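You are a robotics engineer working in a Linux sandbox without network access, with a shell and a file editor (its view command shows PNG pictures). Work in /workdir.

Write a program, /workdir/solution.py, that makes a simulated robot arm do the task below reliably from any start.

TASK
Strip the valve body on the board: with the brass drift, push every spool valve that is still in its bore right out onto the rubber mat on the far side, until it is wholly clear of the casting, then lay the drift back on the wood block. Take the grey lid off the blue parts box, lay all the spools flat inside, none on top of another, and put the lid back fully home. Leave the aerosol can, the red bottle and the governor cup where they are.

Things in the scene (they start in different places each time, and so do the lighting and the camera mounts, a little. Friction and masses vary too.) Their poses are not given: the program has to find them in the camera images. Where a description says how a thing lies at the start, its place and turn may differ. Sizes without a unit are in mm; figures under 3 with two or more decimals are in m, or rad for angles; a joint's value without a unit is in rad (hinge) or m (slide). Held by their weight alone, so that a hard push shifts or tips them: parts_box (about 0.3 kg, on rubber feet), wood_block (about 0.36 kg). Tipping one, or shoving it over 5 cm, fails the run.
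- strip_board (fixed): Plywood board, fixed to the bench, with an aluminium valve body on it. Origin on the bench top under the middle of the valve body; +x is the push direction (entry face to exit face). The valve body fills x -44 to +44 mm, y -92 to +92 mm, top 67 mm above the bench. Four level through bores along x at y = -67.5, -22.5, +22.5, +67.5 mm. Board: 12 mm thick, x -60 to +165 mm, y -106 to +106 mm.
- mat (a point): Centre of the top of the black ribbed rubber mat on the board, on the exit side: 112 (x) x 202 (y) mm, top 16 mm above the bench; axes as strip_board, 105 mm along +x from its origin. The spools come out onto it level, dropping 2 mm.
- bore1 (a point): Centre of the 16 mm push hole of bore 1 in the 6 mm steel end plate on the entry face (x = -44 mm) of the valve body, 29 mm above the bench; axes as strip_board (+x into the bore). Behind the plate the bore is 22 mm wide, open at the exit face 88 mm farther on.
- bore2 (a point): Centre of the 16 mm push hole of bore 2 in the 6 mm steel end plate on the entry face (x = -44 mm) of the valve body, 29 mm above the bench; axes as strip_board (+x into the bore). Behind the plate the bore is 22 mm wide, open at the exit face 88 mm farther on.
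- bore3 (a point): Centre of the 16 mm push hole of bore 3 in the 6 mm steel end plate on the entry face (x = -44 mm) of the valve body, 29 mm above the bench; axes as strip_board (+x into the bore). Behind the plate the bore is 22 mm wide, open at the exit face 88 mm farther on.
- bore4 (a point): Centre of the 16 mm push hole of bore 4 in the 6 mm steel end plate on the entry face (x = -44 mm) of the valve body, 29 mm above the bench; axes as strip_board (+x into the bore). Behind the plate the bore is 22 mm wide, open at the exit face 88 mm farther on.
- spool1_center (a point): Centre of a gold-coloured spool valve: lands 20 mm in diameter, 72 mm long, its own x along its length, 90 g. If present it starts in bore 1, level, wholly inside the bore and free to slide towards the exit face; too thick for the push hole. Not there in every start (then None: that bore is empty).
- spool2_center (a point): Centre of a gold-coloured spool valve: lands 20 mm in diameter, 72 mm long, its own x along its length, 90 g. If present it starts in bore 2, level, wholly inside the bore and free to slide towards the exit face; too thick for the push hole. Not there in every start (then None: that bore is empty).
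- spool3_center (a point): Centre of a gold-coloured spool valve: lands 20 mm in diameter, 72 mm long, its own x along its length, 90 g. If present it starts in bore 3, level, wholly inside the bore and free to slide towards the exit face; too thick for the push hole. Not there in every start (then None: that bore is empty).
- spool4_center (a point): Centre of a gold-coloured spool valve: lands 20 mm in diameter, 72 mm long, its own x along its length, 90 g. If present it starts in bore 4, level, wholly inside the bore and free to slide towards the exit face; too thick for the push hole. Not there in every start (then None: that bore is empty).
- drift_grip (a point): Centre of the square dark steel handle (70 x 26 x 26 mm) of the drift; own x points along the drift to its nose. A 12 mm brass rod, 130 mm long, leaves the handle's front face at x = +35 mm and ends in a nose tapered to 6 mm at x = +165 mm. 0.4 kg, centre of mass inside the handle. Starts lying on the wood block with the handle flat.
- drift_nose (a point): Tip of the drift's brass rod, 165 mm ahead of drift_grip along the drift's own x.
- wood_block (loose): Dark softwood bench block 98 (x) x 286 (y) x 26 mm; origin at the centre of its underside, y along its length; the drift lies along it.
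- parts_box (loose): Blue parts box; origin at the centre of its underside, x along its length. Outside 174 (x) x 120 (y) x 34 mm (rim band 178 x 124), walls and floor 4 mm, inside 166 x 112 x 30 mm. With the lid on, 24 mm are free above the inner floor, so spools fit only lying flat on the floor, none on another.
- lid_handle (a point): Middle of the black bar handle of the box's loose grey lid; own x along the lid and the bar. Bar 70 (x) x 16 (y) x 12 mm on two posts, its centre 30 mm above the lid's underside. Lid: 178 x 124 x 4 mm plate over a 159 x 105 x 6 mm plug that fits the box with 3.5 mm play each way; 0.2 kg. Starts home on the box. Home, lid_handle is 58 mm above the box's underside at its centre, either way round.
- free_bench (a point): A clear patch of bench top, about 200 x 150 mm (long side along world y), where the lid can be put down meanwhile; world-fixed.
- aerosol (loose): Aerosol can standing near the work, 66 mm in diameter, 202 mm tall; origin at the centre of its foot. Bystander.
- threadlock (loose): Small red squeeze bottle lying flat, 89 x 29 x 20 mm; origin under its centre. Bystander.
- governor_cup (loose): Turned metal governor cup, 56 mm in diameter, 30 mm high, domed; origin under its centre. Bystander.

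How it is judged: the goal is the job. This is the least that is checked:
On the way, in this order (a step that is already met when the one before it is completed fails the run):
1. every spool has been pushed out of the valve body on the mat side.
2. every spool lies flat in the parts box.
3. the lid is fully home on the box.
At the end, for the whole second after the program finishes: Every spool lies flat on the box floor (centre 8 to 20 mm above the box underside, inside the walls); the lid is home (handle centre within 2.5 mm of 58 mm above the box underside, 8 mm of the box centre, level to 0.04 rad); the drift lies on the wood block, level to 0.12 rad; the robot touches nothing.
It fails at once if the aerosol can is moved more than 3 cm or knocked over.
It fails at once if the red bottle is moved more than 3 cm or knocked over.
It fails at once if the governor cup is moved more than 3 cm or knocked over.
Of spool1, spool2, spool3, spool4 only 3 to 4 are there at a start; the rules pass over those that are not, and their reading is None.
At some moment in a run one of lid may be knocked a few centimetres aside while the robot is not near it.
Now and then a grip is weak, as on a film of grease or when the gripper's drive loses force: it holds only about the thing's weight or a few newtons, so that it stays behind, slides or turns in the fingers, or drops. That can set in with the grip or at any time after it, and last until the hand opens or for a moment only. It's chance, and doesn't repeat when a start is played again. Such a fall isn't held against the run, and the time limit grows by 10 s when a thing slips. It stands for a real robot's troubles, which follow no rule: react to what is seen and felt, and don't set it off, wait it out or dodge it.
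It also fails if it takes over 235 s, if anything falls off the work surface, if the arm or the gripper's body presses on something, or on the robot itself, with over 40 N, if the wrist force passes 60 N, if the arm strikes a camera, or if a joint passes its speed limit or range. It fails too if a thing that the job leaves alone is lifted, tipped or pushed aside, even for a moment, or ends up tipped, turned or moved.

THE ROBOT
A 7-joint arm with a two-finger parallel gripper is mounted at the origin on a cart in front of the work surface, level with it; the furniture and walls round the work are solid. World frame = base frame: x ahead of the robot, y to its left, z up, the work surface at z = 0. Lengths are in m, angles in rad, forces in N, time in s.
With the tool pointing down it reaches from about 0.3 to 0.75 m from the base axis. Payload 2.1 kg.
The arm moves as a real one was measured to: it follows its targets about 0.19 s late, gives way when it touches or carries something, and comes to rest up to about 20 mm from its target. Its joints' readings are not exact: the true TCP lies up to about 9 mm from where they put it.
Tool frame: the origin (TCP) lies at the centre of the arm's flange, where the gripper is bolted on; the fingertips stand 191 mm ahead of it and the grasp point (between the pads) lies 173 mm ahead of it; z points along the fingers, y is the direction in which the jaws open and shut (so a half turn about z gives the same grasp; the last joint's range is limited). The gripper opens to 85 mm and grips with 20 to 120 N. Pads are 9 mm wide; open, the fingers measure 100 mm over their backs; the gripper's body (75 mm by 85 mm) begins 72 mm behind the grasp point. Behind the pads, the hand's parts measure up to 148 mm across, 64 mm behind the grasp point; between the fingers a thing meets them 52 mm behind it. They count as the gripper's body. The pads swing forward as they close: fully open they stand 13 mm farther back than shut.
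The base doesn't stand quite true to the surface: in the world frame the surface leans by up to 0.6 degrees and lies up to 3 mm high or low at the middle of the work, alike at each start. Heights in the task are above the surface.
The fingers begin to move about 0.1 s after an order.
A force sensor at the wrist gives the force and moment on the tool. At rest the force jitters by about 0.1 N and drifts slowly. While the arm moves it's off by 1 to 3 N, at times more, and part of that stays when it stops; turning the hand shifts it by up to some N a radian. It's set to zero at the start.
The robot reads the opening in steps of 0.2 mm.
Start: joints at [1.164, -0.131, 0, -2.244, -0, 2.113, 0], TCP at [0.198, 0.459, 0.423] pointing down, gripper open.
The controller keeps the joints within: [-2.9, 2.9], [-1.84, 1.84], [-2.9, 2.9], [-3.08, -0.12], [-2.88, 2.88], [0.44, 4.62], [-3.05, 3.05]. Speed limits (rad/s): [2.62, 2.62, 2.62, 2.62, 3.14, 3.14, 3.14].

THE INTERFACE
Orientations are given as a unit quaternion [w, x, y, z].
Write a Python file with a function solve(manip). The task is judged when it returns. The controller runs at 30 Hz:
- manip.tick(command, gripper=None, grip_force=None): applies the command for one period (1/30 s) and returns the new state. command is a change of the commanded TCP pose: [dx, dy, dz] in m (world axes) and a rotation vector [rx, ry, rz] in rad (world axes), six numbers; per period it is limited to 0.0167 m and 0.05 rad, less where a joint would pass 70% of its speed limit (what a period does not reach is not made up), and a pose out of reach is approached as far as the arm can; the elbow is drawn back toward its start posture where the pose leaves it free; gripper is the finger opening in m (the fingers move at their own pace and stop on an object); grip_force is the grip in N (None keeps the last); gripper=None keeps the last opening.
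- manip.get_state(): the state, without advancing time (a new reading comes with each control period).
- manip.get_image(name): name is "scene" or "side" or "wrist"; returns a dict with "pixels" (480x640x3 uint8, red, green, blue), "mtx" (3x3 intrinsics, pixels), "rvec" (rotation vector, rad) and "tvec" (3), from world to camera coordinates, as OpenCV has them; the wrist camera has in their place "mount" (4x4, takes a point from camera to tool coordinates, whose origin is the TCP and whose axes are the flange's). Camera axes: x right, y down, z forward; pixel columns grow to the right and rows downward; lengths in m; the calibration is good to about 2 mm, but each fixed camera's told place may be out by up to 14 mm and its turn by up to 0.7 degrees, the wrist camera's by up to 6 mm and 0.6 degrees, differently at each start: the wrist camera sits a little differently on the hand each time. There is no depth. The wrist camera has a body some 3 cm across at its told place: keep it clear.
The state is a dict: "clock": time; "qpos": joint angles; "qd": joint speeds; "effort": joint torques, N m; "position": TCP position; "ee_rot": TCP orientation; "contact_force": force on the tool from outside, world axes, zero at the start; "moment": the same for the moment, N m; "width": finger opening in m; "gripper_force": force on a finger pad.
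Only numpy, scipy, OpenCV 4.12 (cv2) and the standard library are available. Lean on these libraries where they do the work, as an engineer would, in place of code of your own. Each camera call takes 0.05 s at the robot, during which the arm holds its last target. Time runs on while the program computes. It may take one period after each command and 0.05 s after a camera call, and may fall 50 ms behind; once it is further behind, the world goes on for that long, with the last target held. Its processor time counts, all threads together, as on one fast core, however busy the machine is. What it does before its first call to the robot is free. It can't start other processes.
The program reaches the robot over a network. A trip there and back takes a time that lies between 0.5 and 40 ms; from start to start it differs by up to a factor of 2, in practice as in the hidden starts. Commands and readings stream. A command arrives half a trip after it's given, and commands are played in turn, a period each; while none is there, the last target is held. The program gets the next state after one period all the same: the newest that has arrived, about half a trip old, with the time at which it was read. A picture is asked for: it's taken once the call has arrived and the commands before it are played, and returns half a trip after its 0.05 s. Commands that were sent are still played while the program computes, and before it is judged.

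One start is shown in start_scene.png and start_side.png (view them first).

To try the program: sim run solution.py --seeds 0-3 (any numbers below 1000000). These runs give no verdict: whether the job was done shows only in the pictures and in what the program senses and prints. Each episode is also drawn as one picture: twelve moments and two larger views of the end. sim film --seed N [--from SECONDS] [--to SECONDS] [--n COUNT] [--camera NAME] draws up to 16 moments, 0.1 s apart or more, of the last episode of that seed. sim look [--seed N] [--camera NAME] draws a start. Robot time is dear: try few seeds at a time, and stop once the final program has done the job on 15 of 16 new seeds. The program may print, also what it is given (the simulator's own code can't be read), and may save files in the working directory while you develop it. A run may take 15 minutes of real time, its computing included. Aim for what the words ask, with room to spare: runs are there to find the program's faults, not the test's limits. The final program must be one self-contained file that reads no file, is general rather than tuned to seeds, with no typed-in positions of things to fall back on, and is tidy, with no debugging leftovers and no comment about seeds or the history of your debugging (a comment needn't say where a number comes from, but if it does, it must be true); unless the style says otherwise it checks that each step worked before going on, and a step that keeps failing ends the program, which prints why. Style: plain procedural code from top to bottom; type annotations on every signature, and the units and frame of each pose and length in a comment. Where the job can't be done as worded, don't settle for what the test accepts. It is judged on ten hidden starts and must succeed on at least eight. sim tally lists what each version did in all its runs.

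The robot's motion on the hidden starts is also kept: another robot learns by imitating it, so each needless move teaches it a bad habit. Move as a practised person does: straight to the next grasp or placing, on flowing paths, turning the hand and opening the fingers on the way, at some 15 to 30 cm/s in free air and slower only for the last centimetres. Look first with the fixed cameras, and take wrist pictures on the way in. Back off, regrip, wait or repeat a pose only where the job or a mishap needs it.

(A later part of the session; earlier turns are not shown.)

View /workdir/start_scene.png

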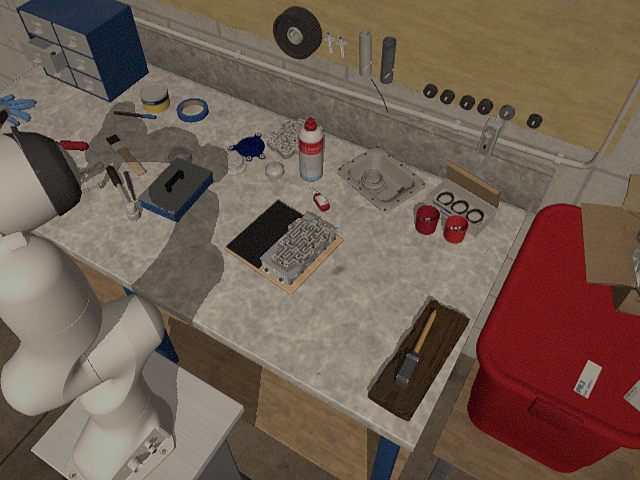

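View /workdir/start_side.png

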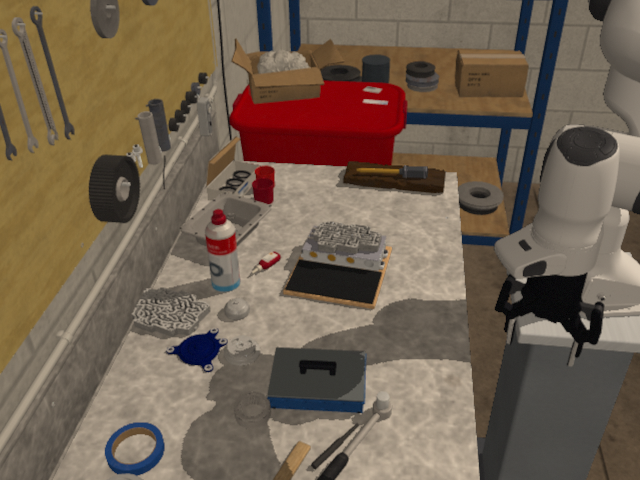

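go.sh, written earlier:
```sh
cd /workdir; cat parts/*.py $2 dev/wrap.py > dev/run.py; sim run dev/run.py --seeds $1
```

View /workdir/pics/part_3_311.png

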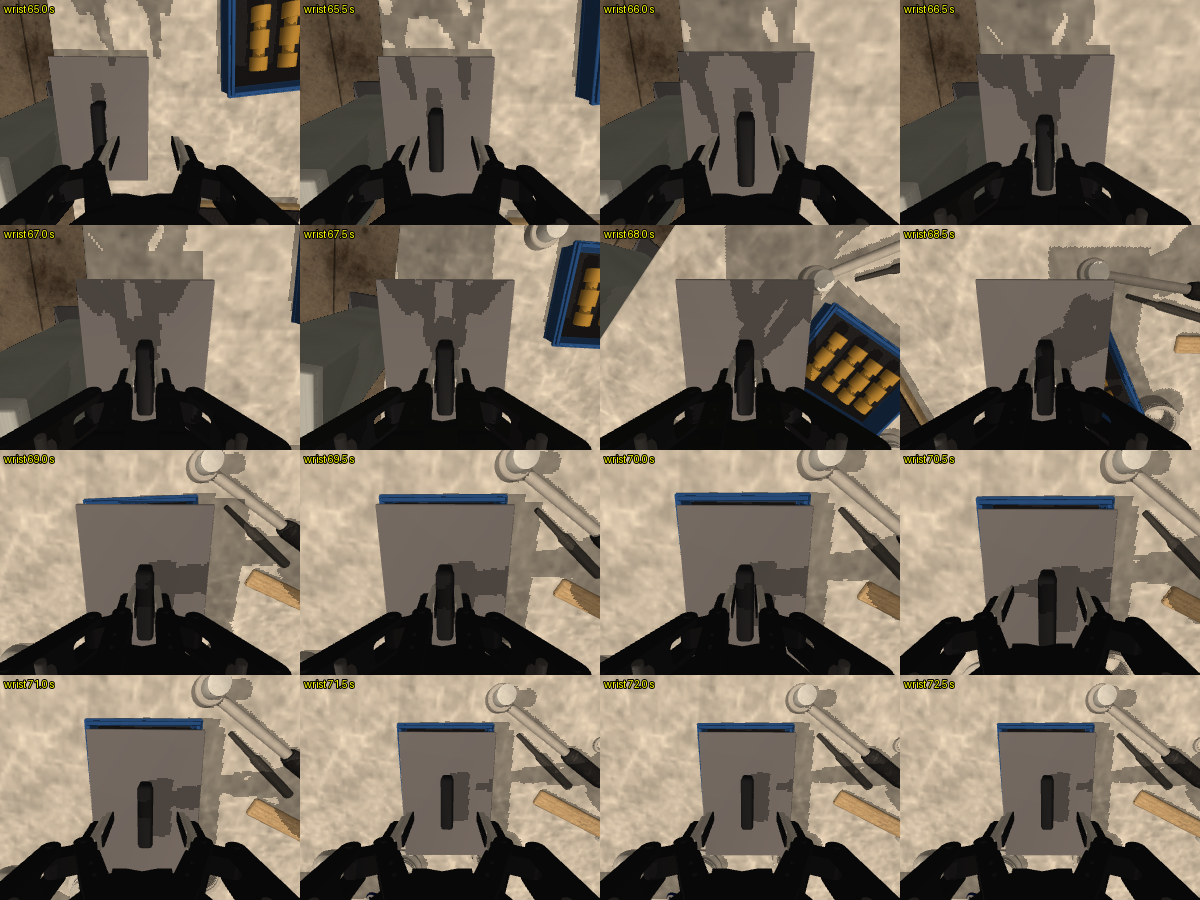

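```bash
cd /workdir && bash dev/go.sh 311 | grep -v "rings\|push\|in box" 
```

```text
seed 311: ran (73.05 s, 1.26 s of it while the program computed)
  peaks (forces smoothed over 0.04 s; joint_speed as a share of its limit): {'wrist_N': 7.5, 'joint_speed': 0.37}
  printed:
    0 bores [0.67 0.8  0.73 0.66]
    3.8 sight 0.99 [-15.6745   0.7766   1.8468  35.6057 -10.4283  -9.217 ]
    3.8   cal 0.6 [ 0.      0.0031  0.0007 -0.0024 -0.0014 -0.0026  0.0001] [ 0.5169 -0.071  -0.      1.5555 -0.0014 -0.001 ] 0.006
    4.0 sight 1.0 [-0.8572  3.5243 -1.1522 -1.8195 -0.5018  1.6927]
    4.0   cal 1.3 [ 0.      0.0035  0.0006 -0.0023  0.0049 -0.0019  0.006 ] [ 0.5138 -0.0692  0.0004  1.5445 -0.0034 -0.0003] 0.0059
    4.8 drift high 0.847457627118644 [ 0.4948 -0.3276  0.0405  0.2046 -0.0011  0.0032]
    5.3 drift low 0.788135593220339 [-0.2601  0.0127  0.0403 -1.342  -0.0001  0.    ]
    6.7 grasp 0.021442000000000003 [-0.0868 -0.9703  0.9065]
    6.7 held 0.9270833333333334 [-0.0142  0.0001 -0.0104 -0.0034 -0.0034  0.    ]
    8.8 sight 0.91 [ -0.7531   5.5353  -2.0114 -11.1459  -0.0781  -0.4471]
    8.8   cal 2.7 [ 0.      0.001   0.0026 -0.0013  0.0143 -0.0013  0.0108] [ 0.5133 -0.0667  0.0006  1.5291 -0.0058 -0.0004] 0.0007
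    8.8 pitches [0.0972 0.0972 0.0972 0.0972 0.025  0.025 ]
    28.1 down [ 0.0345 -0.4203  3.0246] [0.3666 0.3462 0.0981]
    29.0 laid 0.9375 [ 0.0006  0.0005  0.0033 -0.0033 -0.0082  0.    ]
    32.0 lid 0.96 [ 0.414  -0.0252  0.0601 -1.4068 -0.0059  0.0064]
    33.7 grasp 0.012835000000000001 [ 0.6468 -0.8936  0.4921]
    33.7 park 0.2146879607765992 [0.375  0.24   0.     1.5708 0.     0.    ]
    36.7 down [-0.413  -1.36    0.6262] [ 0.1226  0.4375 -0.0245]
    38.9 sight 0.97 [ 0.234   0.1078 -0.6922 -0.2755 -4.56    2.966 ]
    38.9   cal 0.2 [ 0.      0.0005  0.0011 -0.0019  0.0139 -0.0015  0.0113] [ 0.5129 -0.0674  0.0004  1.5276 -0.0069  0.0006] 0.0011
    38.9 spool 1.0 [ 0.0924 -0.0668  0.026  -0.0079  0.0069 -0.0007]
    40.2 grasp 0.01661 [0.1636 0.5085 1.1667]
    42.0 box 0.74 [0.5577 0.3452 0.0046 0.1186 0.0019 0.0024]
    42.0   cal 0.2 [ 0.      0.0015  0.0004 -0.0014  0.0142 -0.0014  0.0113] [ 0.5129 -0.0678  0.0001  1.5267 -0.0085  0.0005] 0.001
    43.0 down [-0.4685 -0.4096  1.0438] [ 0.1315 -1.1809 -1.2414]
    45.2 sight 0.98 [ 0.0867 -0.7403 -0.6893 -0.1707 -1.8819  1.7559]
    45.2   cal 0.5 [ 0.      0.0017  0.0003 -0.0019  0.0145 -0.0001  0.0117] [ 0.5132 -0.0679 -0.0004  1.5257 -0.0088  0.0001] 0.0007
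    45.2 spool 0.76 [ 0.0941 -0.023   0.026  -0.0354  0.0087 -0.0004]
    46.6 grasp 0.01661 [-0.1313 -0.0264  1.1009]
    48.4 box 0.81 [0.5582 0.3447 0.0037 0.116  0.0015 0.0058]
    48.4   cal 0.0 [ 0.      0.0019  0.0001 -0.0018  0.0146 -0.0001  0.0117] [ 0.5132 -0.068  -0.0004  1.5255 -0.0091  0.    ] 0.0006
    49.5 down [ 0.7035 -0.1971  2.7595] [-0.3945  0.5257  0.5295]
    51.8 sight 0.98 [ 0.0356 -0.5402 -0.4796  0.4779 -2.7276 -2.2601]
    51.8   cal 0.3 [ 0.      0.0019  0.0001 -0.0023  0.0148  0.0006  0.0118] [ 0.5133 -0.068  -0.0007  1.5252 -0.0093 -0.0003] 0.0005
    51.8 spool 0.76 [ 0.0941  0.0213  0.0259 -0.0435  0.0093 -0.0001]
    53.2 grasp 0.01661 [-0.3181 -0.1117  1.2211]
    54.9 box 0.78 [ 0.5582  0.3461  0.0033  0.1174 -0.0044  0.004 ]
    54.9   cal 0.0 [ 0.      0.0019  0.0001 -0.0023  0.0148  0.0006  0.0118] [ 0.5133 -0.068  -0.0007  1.5251 -0.0093 -0.0003] 0.0005
    55.9 down [-0.2759 -1.3363  1.6715] [-0.128  -0.2493 -0.8775]
    58.2 sight 0.97 [-0.0264 -0.3717 -0.1307  0.2702 -1.659  -5.0742]
    58.2   cal 0.4 [ 0.      0.0013 -0.0005 -0.003   0.0149  0.0008  0.0119] [ 0.5131 -0.0684 -0.0006  1.5243 -0.0093 -0.0012] 0.0002
    58.2 spool 0.76 [ 0.0931  0.0664  0.0259 -0.0375  0.0094  0.0008]
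    59.6 grasp 0.01661 [-0.3393 -0.5255  1.5532]
    61.3 box 0.72 [ 0.558   0.3457  0.0032  0.1163 -0.0072  0.0036]
    61.3   cal 0.0 [ 0.      0.0013 -0.0005 -0.003   0.0149  0.0008  0.0119] [ 0.5131 -0.0684 -0.0006  1.5244 -0.0093 -0.0012] 0.0002
    62.4 down [ 0.3119 -1.7964  0.861 ] [-0.1568 -0.5463 -0.7061]
    63.5 box 0.96 [ 0.557   0.3464  0.0014  0.1175 -0.007   0.0136]
    63.5   cal 0.2 [ 0.      0.0011 -0.0005 -0.0032  0.0149  0.0008  0.0119] [ 0.513  -0.0684 -0.0006  1.5242 -0.0092 -0.0013] 0.0001
    64.9 lid 0.78 [ 0.2961  0.2092  0.0297 -3.095   0.0008 -0.002 ]
    66.8 grasp 0.012835000000000001 [ 1.2845  0.8399 -0.2693]
    69.2 lid in hand 0.62 [-0.0008  0.     -0.0037 -3.1416 -0.002   0.    ] [-0.0018 -0.0001 -0.0035  3.1412 -0.0006  0.0001]
    70.2 down [2.5285 1.4638 3.6175] [ 0.1955 -0.666   3.3655]
    71.6 home 0.66 [ 1.0044  0.8287  2.6292 -0.0691]
    done: 4 spools boxed, lid home, drift on its block
    log 059883
seed 311 drawn, picture: /workdir/pics/film_50_311.png
1 run
```

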